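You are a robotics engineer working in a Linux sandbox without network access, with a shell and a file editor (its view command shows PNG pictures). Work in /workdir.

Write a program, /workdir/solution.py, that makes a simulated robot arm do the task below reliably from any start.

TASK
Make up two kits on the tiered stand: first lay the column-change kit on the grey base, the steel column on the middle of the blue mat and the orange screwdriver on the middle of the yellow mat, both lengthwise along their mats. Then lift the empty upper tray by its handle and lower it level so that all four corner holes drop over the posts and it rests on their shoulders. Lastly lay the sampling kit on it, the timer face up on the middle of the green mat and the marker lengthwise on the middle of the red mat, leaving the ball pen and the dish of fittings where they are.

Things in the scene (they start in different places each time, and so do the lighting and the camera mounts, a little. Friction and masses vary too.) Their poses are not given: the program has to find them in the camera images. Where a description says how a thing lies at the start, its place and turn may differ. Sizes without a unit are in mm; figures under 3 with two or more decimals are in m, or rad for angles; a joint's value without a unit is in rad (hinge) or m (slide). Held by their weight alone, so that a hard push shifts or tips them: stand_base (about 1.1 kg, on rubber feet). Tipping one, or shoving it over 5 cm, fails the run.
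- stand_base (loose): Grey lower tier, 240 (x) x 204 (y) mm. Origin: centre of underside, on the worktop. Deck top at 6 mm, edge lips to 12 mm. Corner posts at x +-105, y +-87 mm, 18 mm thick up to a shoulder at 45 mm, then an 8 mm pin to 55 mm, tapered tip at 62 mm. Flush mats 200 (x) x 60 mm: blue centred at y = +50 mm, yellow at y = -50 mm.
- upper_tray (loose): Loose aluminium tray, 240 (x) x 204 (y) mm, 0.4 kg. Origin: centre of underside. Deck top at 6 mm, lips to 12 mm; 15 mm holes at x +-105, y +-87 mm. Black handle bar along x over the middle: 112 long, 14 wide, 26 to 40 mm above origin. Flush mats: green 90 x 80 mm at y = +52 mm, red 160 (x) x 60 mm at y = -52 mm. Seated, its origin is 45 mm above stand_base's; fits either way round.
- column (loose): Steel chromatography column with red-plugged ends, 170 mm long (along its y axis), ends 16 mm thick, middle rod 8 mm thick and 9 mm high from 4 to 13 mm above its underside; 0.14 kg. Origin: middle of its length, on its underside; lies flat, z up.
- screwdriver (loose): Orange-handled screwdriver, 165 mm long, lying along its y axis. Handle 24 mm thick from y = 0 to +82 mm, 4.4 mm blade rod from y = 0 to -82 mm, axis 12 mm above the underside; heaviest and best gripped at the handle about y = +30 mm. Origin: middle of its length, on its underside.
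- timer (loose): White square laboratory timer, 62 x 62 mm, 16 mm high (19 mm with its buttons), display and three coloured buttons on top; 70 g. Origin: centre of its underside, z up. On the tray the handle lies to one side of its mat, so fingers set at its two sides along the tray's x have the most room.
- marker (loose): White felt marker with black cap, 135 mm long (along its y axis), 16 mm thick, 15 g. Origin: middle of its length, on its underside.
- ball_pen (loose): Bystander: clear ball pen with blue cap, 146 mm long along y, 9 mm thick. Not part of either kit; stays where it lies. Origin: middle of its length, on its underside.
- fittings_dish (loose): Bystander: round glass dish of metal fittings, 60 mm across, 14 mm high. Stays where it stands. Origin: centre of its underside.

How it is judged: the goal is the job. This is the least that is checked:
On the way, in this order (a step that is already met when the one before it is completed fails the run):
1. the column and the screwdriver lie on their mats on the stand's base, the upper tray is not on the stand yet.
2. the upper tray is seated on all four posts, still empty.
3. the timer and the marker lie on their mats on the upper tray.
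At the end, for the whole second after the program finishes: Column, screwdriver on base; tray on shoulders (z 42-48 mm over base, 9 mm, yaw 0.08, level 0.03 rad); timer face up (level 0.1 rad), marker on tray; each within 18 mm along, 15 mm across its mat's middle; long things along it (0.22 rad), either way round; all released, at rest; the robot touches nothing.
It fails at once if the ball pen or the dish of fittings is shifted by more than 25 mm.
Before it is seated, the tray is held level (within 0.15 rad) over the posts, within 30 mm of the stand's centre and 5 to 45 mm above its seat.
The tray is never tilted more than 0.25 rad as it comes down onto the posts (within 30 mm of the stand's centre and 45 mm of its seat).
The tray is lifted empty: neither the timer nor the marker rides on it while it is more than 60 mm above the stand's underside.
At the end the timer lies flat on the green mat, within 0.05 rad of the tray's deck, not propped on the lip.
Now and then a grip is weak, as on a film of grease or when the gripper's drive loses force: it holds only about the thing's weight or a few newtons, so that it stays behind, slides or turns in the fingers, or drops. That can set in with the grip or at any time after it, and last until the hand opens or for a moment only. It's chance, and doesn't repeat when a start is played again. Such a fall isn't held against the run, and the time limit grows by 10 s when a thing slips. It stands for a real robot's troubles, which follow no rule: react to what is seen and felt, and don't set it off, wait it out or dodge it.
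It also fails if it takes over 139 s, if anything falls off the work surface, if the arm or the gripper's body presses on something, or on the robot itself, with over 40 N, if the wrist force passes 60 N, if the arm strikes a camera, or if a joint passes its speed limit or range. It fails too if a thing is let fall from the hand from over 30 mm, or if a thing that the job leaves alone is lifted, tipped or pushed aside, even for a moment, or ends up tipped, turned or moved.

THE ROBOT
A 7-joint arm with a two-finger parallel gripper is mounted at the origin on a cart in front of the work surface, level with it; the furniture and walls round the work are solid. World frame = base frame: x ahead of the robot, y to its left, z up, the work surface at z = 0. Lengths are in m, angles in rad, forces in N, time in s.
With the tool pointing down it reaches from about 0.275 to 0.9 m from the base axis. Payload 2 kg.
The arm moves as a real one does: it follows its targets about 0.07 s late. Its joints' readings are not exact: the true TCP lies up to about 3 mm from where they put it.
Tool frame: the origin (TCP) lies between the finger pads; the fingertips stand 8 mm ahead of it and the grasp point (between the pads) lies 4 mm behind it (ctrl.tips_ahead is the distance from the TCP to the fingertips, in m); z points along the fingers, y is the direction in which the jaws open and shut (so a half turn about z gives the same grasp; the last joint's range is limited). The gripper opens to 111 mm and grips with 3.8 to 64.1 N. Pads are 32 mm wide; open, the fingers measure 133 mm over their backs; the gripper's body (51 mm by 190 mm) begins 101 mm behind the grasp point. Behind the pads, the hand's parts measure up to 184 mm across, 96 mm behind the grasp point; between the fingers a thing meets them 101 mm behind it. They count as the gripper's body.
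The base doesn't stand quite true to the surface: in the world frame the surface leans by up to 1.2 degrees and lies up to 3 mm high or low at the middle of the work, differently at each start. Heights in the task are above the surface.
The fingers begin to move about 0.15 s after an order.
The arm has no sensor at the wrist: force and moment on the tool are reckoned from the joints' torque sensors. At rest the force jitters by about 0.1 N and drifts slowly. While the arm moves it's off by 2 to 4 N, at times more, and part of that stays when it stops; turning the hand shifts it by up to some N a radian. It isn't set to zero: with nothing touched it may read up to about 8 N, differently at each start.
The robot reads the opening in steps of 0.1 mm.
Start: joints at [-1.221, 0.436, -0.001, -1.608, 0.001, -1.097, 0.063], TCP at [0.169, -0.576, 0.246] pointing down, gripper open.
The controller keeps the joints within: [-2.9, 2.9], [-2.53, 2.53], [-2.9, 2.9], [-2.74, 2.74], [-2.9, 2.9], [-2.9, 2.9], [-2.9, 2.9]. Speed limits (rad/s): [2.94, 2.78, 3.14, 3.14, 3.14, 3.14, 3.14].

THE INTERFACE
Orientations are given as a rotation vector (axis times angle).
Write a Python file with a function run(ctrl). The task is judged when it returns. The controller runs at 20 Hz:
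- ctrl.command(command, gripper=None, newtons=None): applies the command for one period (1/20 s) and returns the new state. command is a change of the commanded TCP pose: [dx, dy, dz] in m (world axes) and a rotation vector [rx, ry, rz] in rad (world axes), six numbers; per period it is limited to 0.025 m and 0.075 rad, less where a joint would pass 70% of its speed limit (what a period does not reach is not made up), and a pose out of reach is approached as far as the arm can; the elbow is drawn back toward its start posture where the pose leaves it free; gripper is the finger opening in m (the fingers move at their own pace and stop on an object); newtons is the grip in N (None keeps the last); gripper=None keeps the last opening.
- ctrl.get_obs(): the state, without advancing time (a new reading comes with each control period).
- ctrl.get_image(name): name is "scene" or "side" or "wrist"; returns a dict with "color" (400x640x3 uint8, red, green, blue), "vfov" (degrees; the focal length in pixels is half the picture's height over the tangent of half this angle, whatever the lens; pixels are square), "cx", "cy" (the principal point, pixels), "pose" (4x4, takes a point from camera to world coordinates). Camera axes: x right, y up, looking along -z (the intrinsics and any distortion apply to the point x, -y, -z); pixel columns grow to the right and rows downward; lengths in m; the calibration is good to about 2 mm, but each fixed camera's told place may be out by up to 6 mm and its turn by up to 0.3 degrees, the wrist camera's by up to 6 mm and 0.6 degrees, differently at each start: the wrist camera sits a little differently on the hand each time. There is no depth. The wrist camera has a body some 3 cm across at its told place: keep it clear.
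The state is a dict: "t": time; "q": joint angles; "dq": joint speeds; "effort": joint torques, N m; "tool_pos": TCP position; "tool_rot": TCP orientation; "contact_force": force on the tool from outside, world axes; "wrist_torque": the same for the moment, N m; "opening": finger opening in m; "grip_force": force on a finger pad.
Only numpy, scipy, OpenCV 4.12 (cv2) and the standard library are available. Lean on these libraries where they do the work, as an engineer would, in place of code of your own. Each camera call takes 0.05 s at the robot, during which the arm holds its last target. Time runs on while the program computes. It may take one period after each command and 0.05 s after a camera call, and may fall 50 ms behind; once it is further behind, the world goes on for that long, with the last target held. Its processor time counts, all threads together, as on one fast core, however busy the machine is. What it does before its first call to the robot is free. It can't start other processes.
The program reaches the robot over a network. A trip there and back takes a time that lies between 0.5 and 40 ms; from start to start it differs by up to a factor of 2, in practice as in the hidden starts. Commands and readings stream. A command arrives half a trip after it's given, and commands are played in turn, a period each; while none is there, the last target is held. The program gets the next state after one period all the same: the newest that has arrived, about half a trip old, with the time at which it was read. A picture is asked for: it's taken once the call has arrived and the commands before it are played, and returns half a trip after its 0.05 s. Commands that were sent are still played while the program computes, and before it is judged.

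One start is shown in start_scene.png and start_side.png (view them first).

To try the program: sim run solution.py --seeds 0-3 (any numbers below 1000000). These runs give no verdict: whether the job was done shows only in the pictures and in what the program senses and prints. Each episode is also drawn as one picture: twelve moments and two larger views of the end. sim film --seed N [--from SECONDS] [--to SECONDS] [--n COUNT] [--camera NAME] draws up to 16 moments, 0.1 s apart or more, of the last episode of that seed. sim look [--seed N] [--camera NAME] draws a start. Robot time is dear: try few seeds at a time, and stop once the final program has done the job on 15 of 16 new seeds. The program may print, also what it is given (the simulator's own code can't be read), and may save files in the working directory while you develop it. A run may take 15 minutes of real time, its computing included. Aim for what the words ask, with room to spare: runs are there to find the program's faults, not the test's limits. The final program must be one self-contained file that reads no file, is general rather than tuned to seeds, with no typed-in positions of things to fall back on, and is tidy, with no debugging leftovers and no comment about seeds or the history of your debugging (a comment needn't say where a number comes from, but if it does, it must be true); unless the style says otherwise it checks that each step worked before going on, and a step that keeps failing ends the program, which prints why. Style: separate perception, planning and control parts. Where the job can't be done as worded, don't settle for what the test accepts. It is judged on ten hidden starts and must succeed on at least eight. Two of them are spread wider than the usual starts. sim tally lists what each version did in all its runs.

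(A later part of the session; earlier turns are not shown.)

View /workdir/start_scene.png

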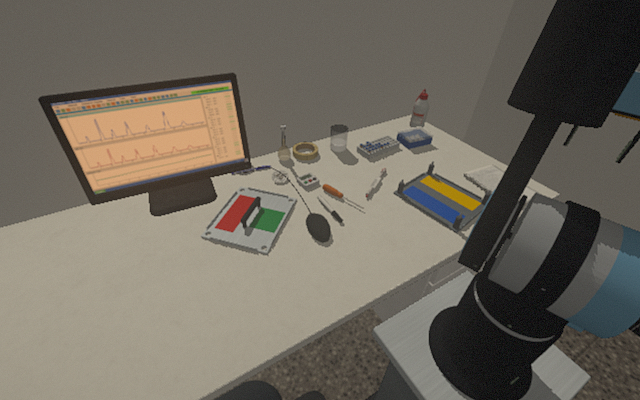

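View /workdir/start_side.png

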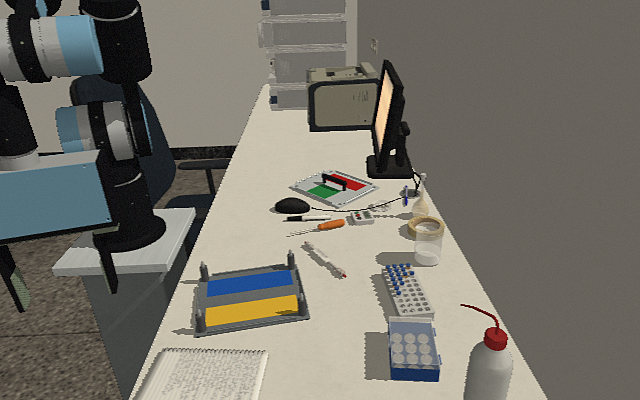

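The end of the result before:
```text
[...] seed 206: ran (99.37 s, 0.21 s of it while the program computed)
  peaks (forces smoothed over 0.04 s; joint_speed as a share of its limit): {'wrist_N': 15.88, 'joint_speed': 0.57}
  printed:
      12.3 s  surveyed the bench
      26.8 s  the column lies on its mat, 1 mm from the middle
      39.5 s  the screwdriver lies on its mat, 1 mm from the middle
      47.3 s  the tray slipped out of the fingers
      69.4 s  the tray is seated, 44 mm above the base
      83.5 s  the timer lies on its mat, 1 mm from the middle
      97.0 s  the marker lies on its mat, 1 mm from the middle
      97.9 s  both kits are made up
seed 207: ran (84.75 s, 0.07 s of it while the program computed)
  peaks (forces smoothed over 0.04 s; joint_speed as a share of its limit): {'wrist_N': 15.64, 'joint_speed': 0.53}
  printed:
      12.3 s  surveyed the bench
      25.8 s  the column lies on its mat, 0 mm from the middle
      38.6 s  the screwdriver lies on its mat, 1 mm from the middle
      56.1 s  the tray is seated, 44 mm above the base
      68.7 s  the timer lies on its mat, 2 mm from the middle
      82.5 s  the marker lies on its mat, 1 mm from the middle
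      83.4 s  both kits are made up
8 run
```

```bash
cd /workdir; sim film --seed 200 --from 76 --to 84.8 --n 16 --camera wrist; sim run solution.py --seeds 208-215 | grep -v drawn; ls pics | grep -E "_2[01][0-9].png"
```

```text
picture: /workdir/pics/part_1_200.png
seed 208: ran (81.93 s, 0.27 s of it while the program computed)
  peaks (forces smoothed over 0.04 s; joint_speed as a share of its limit): {'wrist_N': 19.37, 'joint_speed': 0.42}
  printed:
      12.0 s  surveyed the bench
      26.5 s  the column lies on its mat, 1 mm from the middle
      39.4 s  the screwdriver lies on its mat, 1 mm from the middle
      56.2 s  the tray is seated, 44 mm above the base
      67.3 s  the timer lies on its mat, 1 mm from the middle
      79.6 s  the marker lies on its mat, 1 mm from the middle
      80.5 s  both kits are made up
seed 209: ran (83.77 s, 0.18 s of it while the program computed)
  peaks (forces smoothed over 0.04 s; joint_speed as a share of its limit): {'wrist_N': 21.58, 'joint_speed': 0.45}
  printed:
      12.1 s  surveyed the bench
      25.6 s  the column lies on its mat, 0 mm from the middle
      37.0 s  the screwdriver lies on its mat, 1 mm from the middle
      56.1 s  the tray is seated, 44 mm above the base
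      68.7 s  the timer lies on its mat, 1 mm from the middle
      81.2 s  the marker lies on its mat, 0 mm from the middle
      82.3 s  both kits are made up
seed 210: ran (83.51 s, 0.16 s of it while the program computed)
  peaks (forces smoothed over 0.04 s; joint_speed as a share of its limit): {'wrist_N': 31.49, 'joint_speed': 0.52}
  printed:
      12.2 s  surveyed the bench
      25.7 s  the column lies on its mat, 1 mm from the middle
      38.2 s  the screwdriver lies on its mat, 0 mm from the middle
      56.8 s  the tray is seated, 44 mm above the base
      68.4 s  the timer lies on its mat, 2 mm from the middle
      81.2 s  the marker lies on its mat, 2 mm from the middle
      82.1 s  both kits are made up
seed 211: ran (82.15 s, 0.25 s of it while the program computed)
  peaks (forces smoothed over 0.04 s; joint_speed as a share of its limit): {'wrist_N': 30.09, 'joint_speed': 0.51}
  printed:
      12.2 s  surveyed the bench
      26.6 s  the column lies on its mat, 1 mm from the middle
      39.0 s  the screwdriver lies on its mat, 0 mm from the middle
      55.5 s  the tray is seated, 44 mm above the base
      67.9 s  the timer lies on its mat, 0 mm from the middle
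      79.9 s  the marker lies on its mat, 1 mm from the middle
      80.8 s  both kits are made up
seed 212: ran (89.61 s, 0.17 s of it while the program computed)
  peaks (forces smoothed over 0.04 s; joint_speed as a share of its limit): {'wrist_N': 24.08, 'joint_speed': 0.51}
  printed:
      12.1 s  surveyed the bench
      25.3 s  the column lies on its mat, 1 mm from the middle
      37.9 s  the screwdriver lies on its mat, 1 mm from the middle
      55.6 s  the tray is seated, 44 mm above the base
      67.4 s  the timer lies on its mat, 1 mm from the middle
      73.1 s  the marker slipped out of the fingers
      87.3 s  the marker lies on its mat, 2 mm from the middle
      88.2 s  both kits are made up
seed 213: ran (81.58 s, 0.14 s of it while the program computed)
  peaks (forces smoothed over 0.04 s; joint_speed as a share of its limit): {'wrist_N': 17.98, 'joint_speed': 0.44}
  printed:
      12.2 s  surveyed the bench
      25.8 s  the column lies on its mat, 0 mm from the middle
      38.1 s  the screwdriver lies on its mat, 1 mm from the middle
      55.3 s  the tray is seated, 44 mm above the base
      66.5 s  the timer lies on its mat, 0 mm from the middle
      79.3 s  the marker lies on its mat, 1 mm from the middle
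      80.2 s  both kits are made up
seed 214: ran (84.27 s, 0.24 s of it while the program computed)
  peaks (forces smoothed over 0.04 s; joint_speed as a share of its limit): {'wrist_N': 21.85, 'joint_speed': 0.53}
  printed:
      12.3 s  surveyed the bench
      26.0 s  the column lies on its mat, 1 mm from the middle
      39.0 s  the screwdriver lies on its mat, 1 mm from the middle
      56.8 s  the tray is seated, 44 mm above the base
      70.0 s  the timer lies on its mat, 0 mm from the middle
      81.9 s  the marker lies on its mat, 3 mm from the middle
      82.8 s  both kits are made up
seed 215: ran (77.77 s, 0.28 s of it while the program computed)
  peaks (forces smoothed over 0.04 s; joint_speed as a share of its limit): {'wrist_N': 15.35, 'joint_speed': 0.5}
  printed:
      11.8 s  surveyed the bench
      24.8 s  the column lies on its mat, 1 mm from the middle
      36.7 s  the screwdriver lies on its mat, 0 mm from the middle
      53.1 s  the tray is seated, 44 mm above the base
      64.7 s  the timer lies on its mat, 1 mm from the middle
      75.5 s  the marker lies on its mat, 1 mm from the middle
      76.3 s  both kits are made up
8 run
film_34_200.png
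film_34_201.png
film_34_202.png
film_34_203.png
film_34_204.png
film_34_205.png
film_34_206.png
film_34_207.png
film_42_208.png
film_42_209.png
film_42_210.png
film_42_211.png
film_42_212.png
film_42_213.png
film_42_214.png
film_42_215.png
part_1_200.png
```

```bash
cd /workdir; python3 - <<'E'
import cv2,glob,numpy as np
a=[]
for f in sorted(glob.glob('pics/film_34_2*')+glob.glob('pics/film_42_2*')):
    i=cv2.imread(f);w=cv2.resize(i[675:,:600],(400,300),interpolation=cv2.INTER_AREA);cv2.putText(w,f[-7:-4],(5,290),0,.8,(0,255,255),2);a.append(w)
cv2.imwrite('m1.png',np.vstack([np.hstack(a[i:i+4]) for i in range(0,16,4)]))
a=[]
for f in sorted(glob.glob('pics/film_34_2*')+glob.glob('pics/film_42_2*')):
    i=cv2.imread(f);a.append(cv2.resize(i[800:1100,720:1120],(480,360)))
cv2.imwrite('m2.png',np.vstack([np.hstack(a[i:i+4]) for i in range(0,16,4)]))
E
sim film --seed 206 --from 44 --to 62 --n 16 --camera side; sim tally | tail -30
```

View /workdir/m1.png

View /workdir/m2.png

View /workdir/pics/part_1_200.png

```text
picture: /workdir/pics/part_2_206.png
version 1, dev/p0.py: 1 runs, on seeds 1; peak wrist force 0 N, highest fall 0 mm, largest shift of a thing to be left alone 0 mm
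version 2, dev/p1.py: 4 runs, on seeds 2-5; peak wrist force 2 N, highest fall 0 mm, largest shift of a thing to be left alone 0 mm
version 3, dev/rec.py: 1 runs, on seeds 2; peak wrist force 28 N, highest fall 0 mm, largest shift of a thing to be left alone 0 mm
version 4, dev/rec.py: 7 runs, on seeds 10-15,106; peak wrist force 40 N, highest fall 0 mm, largest shift of a thing to be left alone 0 mm
version 5, dev/fa.py: 1 runs, on seeds 20; peak wrist force 24 N, highest fall 54 mm, largest shift of a thing to be left alone 0 mm
version 6, dev/fb.py: 1 runs, on seeds 21; peak wrist force 18 N, highest fall 82 mm, largest shift of a thing to be left alone 0 mm
version 7, dev/fc.py: 1 runs, on seeds 22; peak wrist force 33 N, highest fall 34 mm, largest shift of a thing to be left alone 0 mm
version 8, dev/fd.py: 1 runs, on seeds 23; peak wrist force 12 N, highest fall 0 mm, largest shift of a thing to be left alone 0 mm
version 9, dev/fe.py: 1 runs, on seeds 24; peak wrist force 23 N, highest fall 39 mm, largest shift of a thing to be left alone 0 mm
version 10, solution.py: 8 runs, on seeds 100-107; peak wrist force 40 N, highest fall 0 mm, largest shift of a thing to be left alone 0 mm
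version 11, solution.py as it stands: 16 runs, on seeds 200-215; peak wrist force 32 N, highest fall 54 mm, largest shift of a thing to be left alone 0 mm
```

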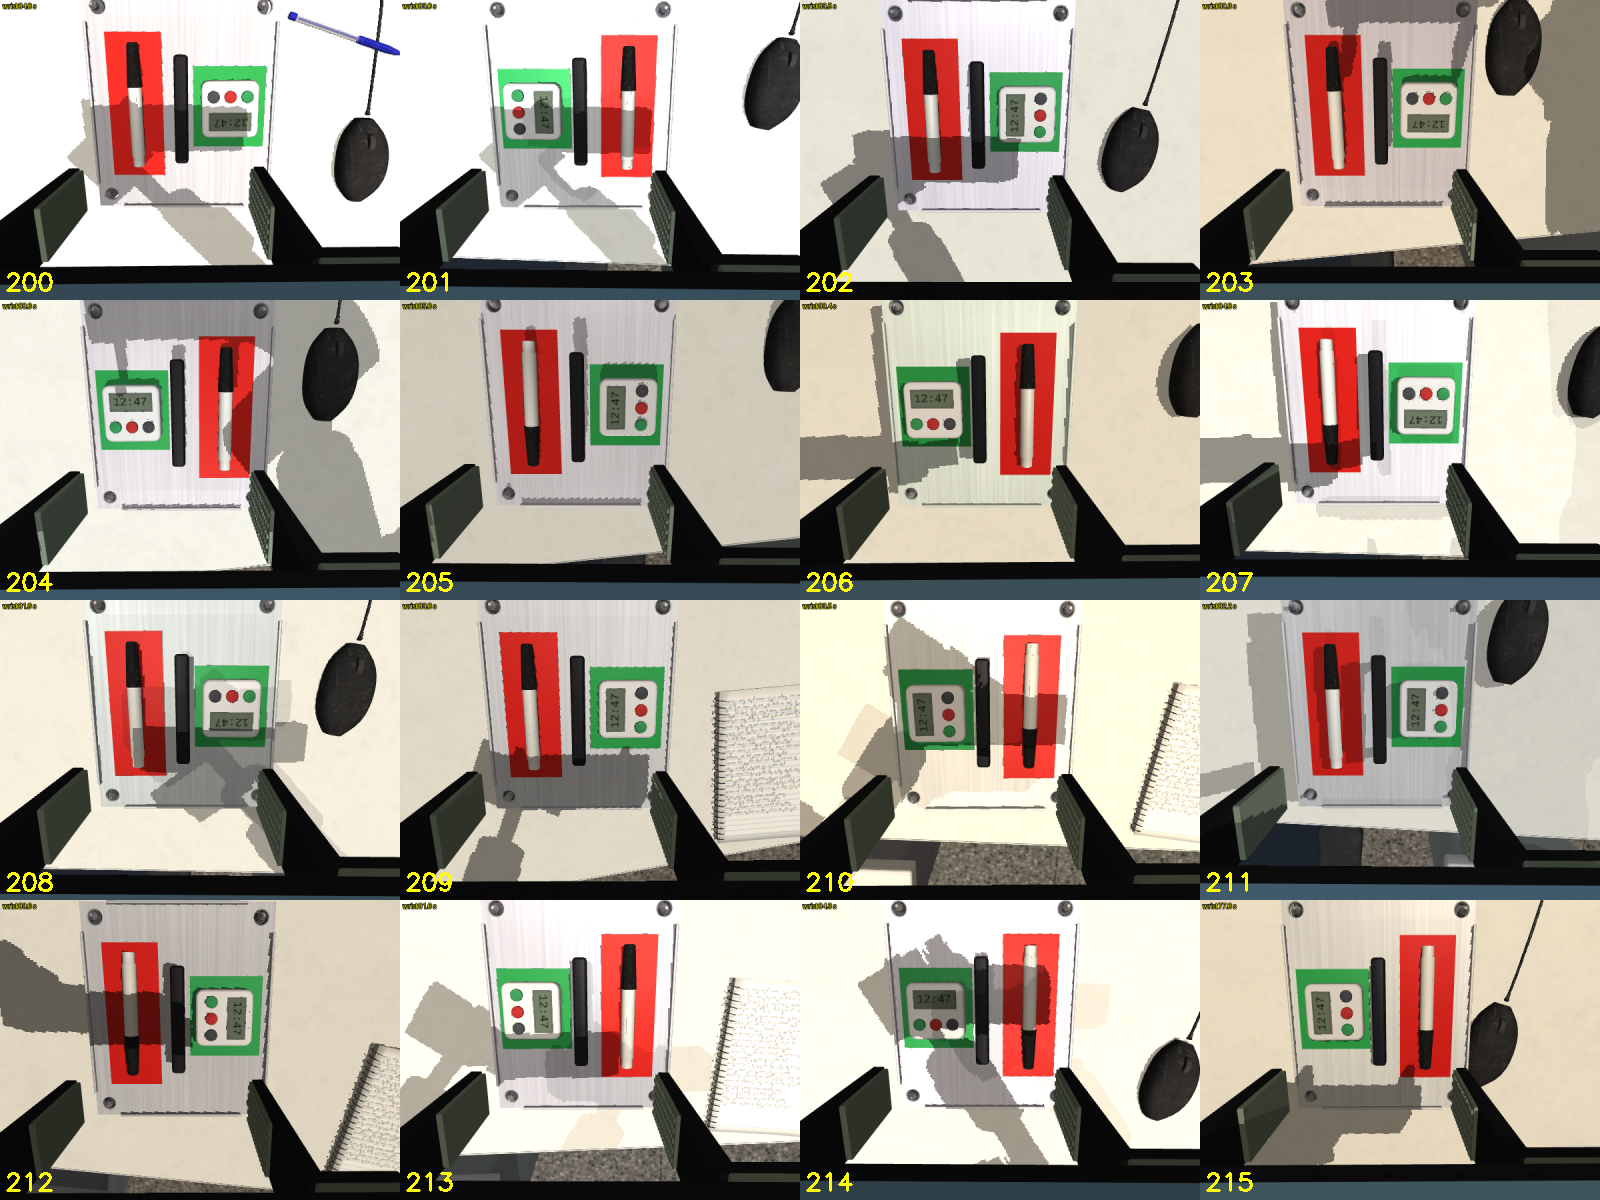

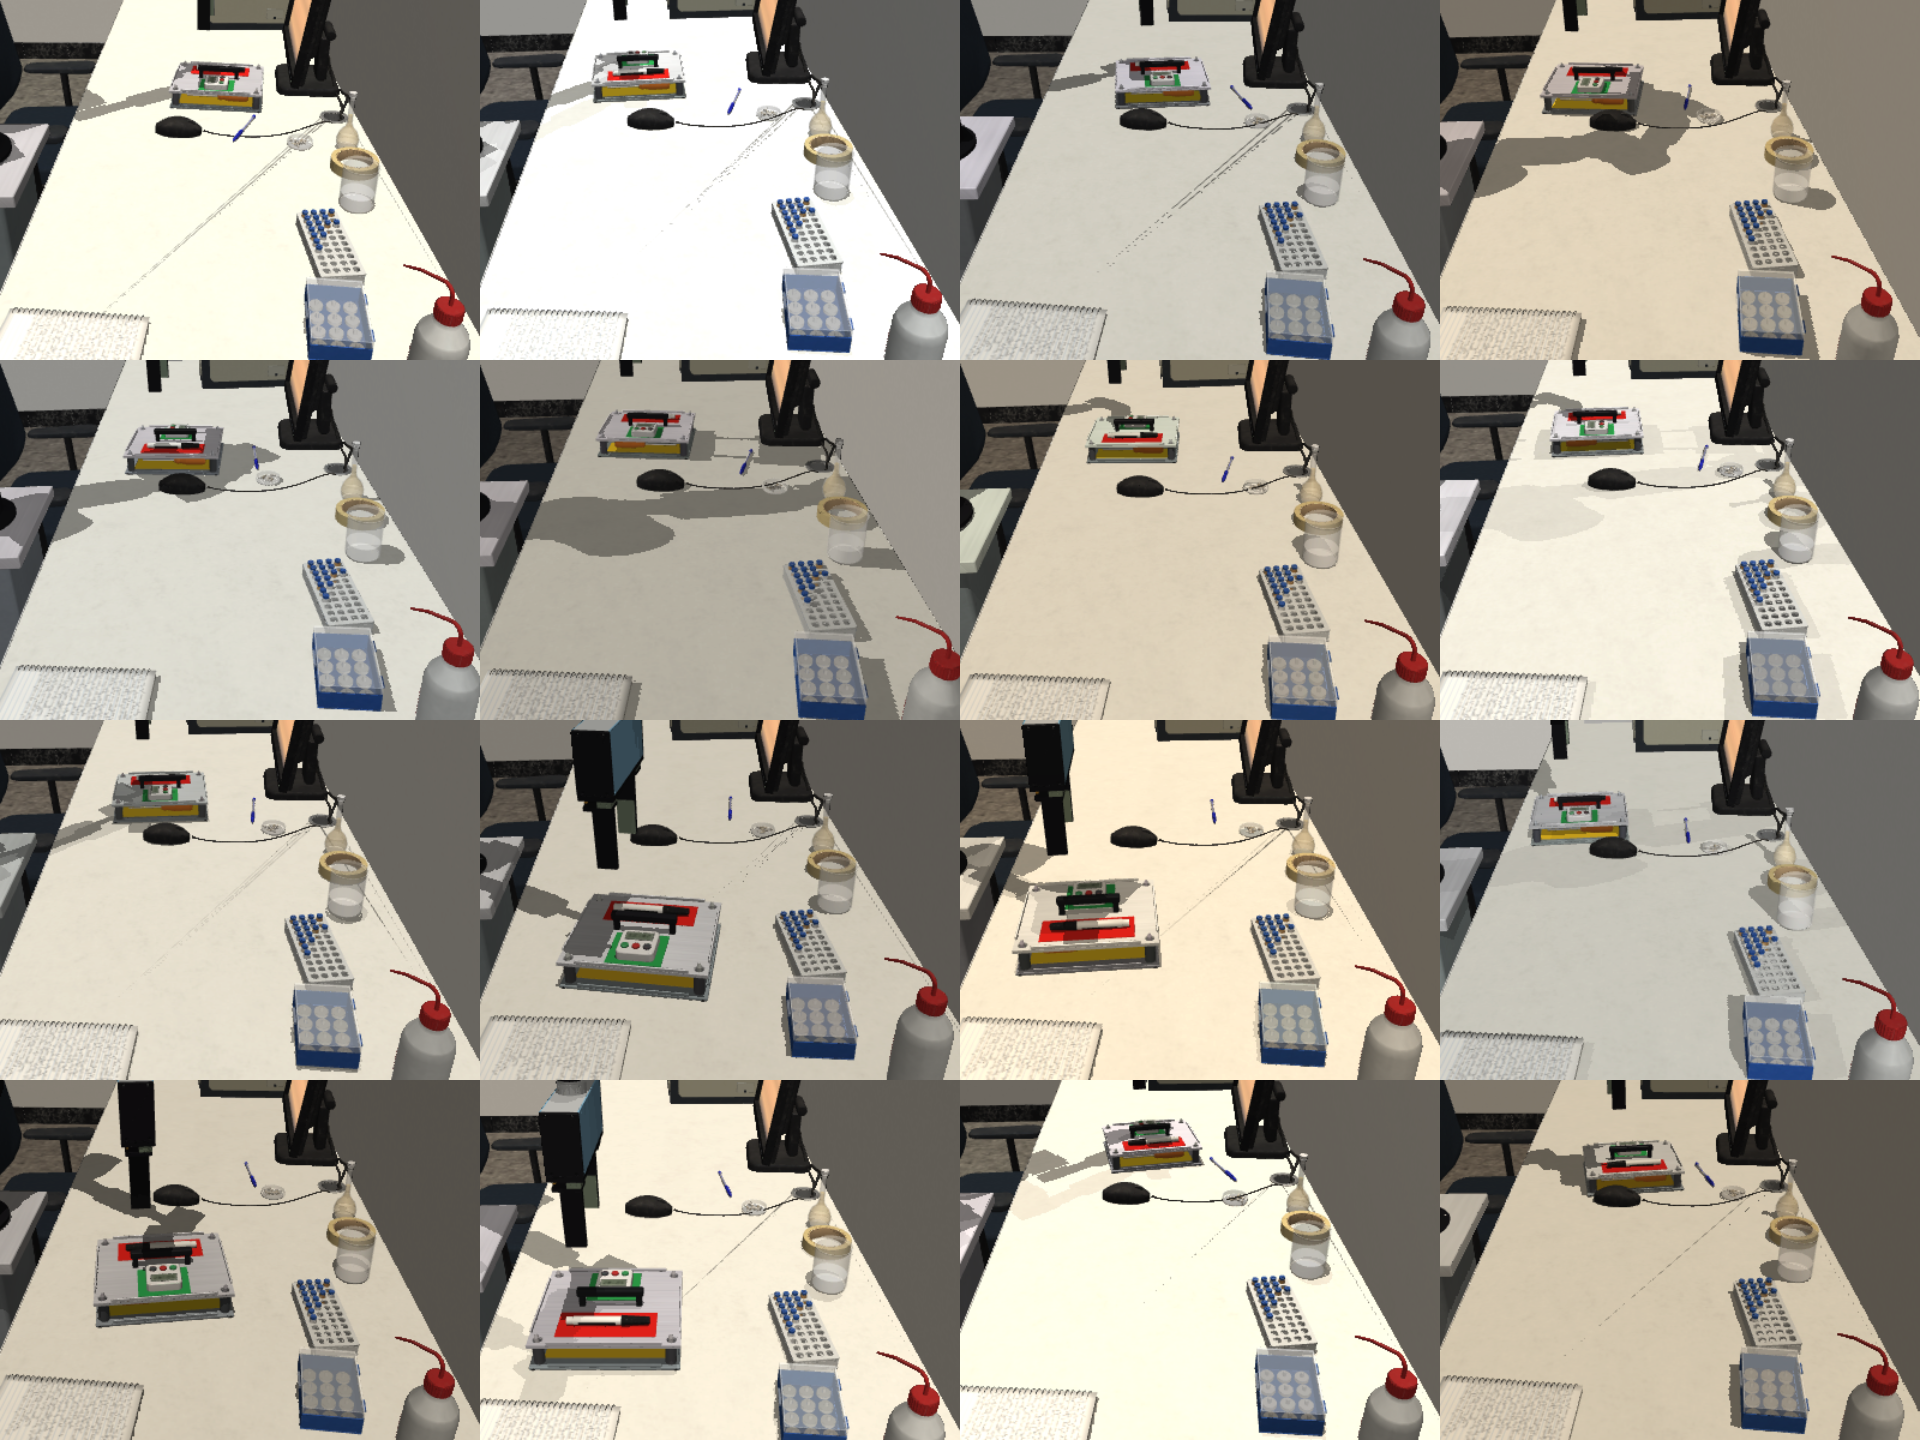

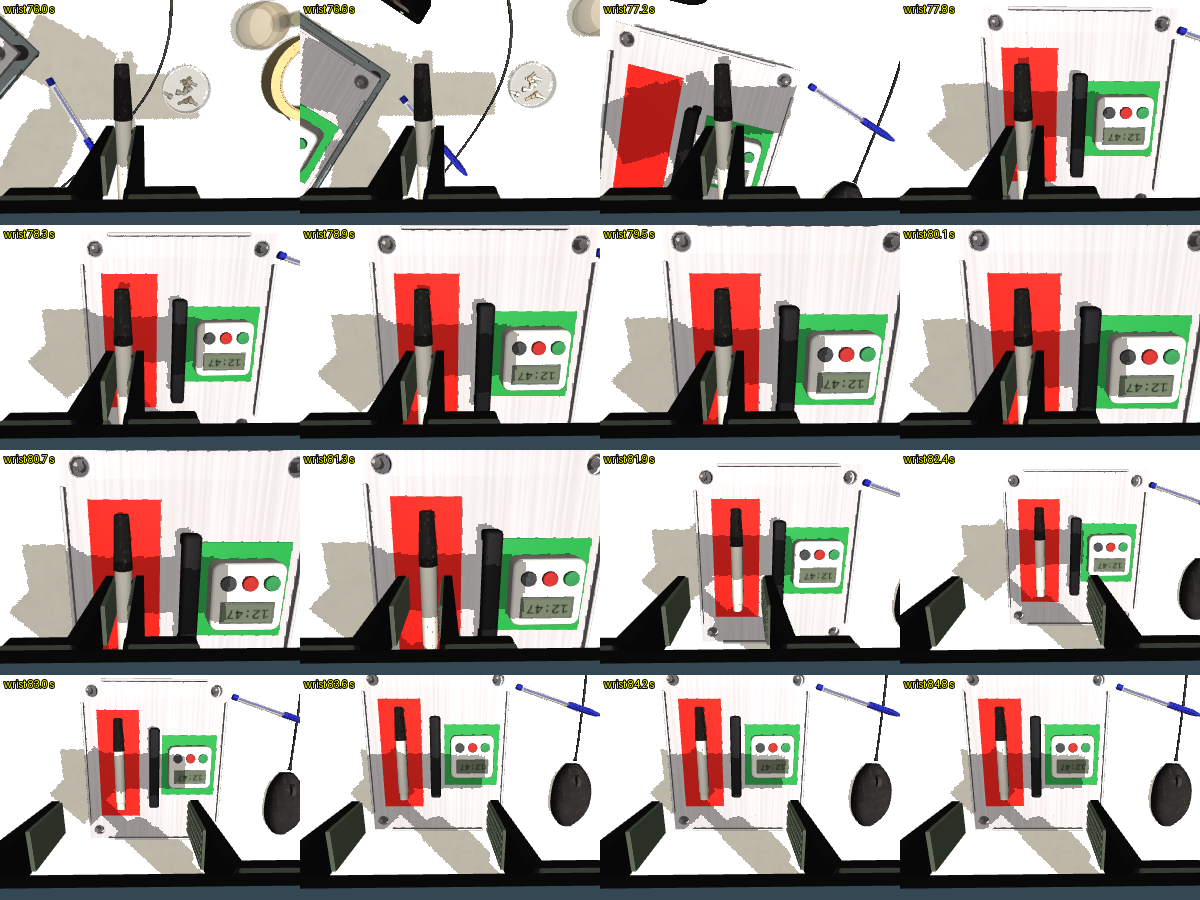

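View /workdir/pics/part_2_206.png

```bash
cd /workdir; grep -n -i -E "seed|open\(.*['\"]|pickle|debug" solution.py; grep -n "^import\|^from" solution.py; wc -l solution.py; rm -rf m?.png __pycache__
```

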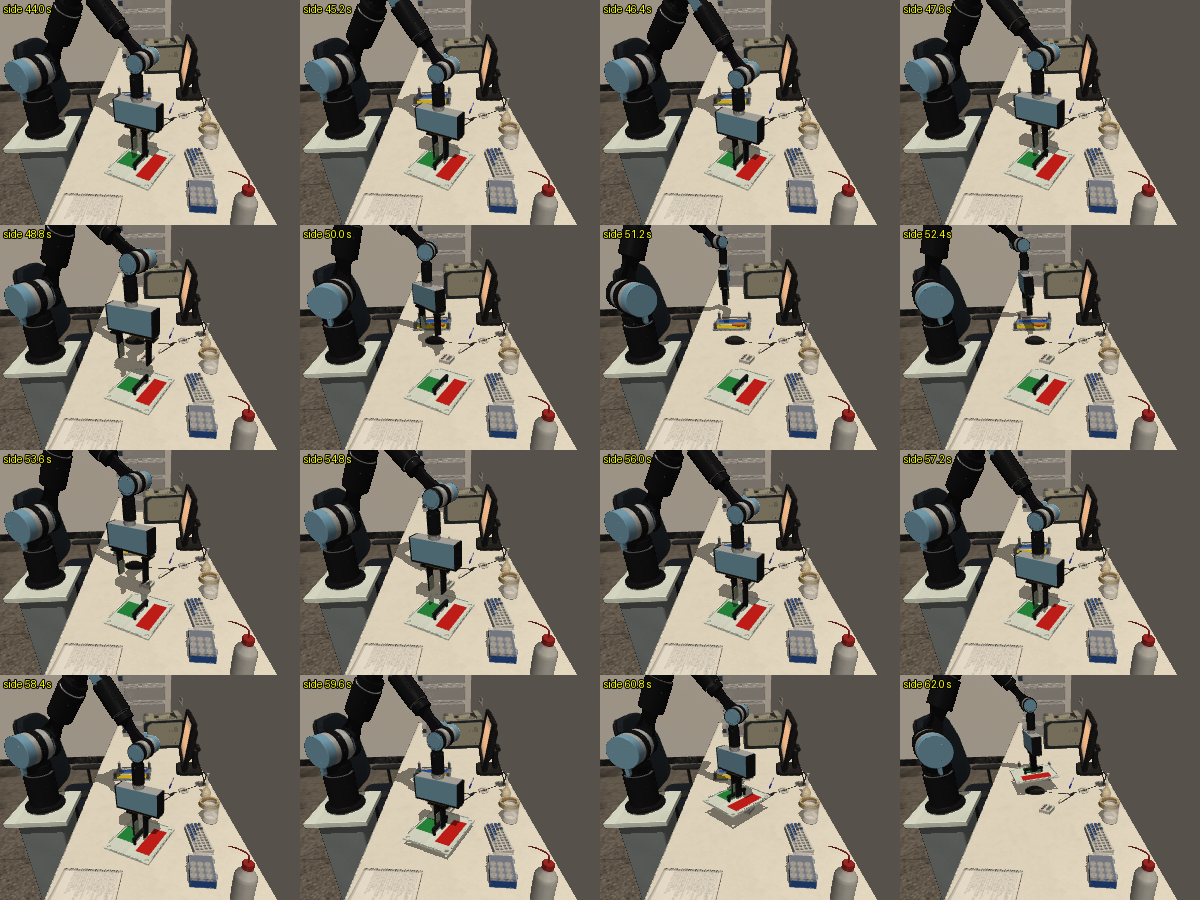

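```text
1066:            arm.open(max(opening, arm.state["opening"] + 2 * FINGER_GAP))
12:from dataclasses import dataclass
13:from itertools import combinations, product
15:import cv2
16:import numpy as np
17:from numpy.linalg import inv, norm
18:from scipy.optimize import least_squares
19:from scipy.spatial.transform import Rotation
1207 solution.py
```

```bash
cd /workdir; a=$(sim film --seed 204 --from 71.4 --to 73.2 --n 8 --camera wrist | cut -d' ' -f2); b=$(sim film --seed 212 --from 71.7 --to 73.5 --n 8 --camera wrist | cut -d' ' -f2); python3 -c "
import cv2,numpy as np
cv2.imwrite('pics/slips.png',np.vstack([cv2.imread('$a'),cv2.imread('$b')]))"
```

View /workdir/pics/slips.png

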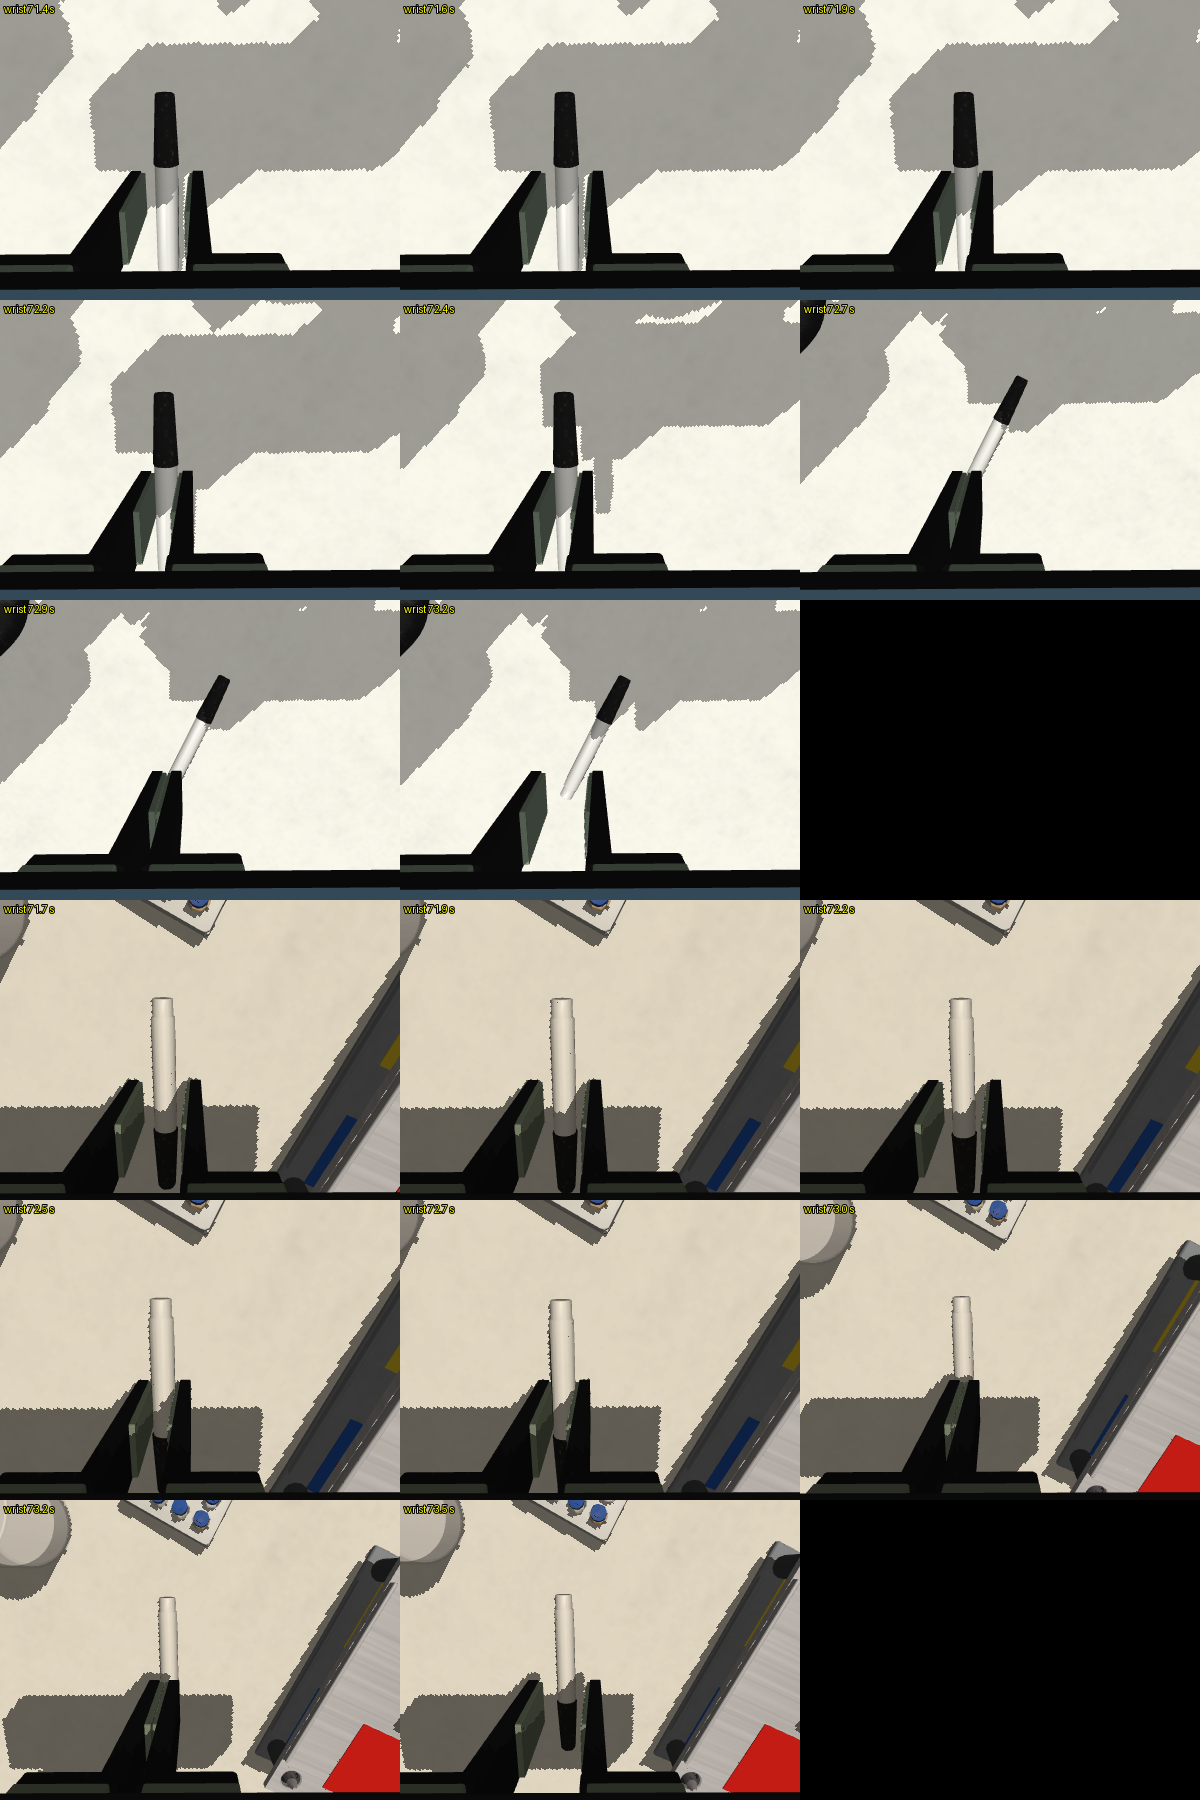

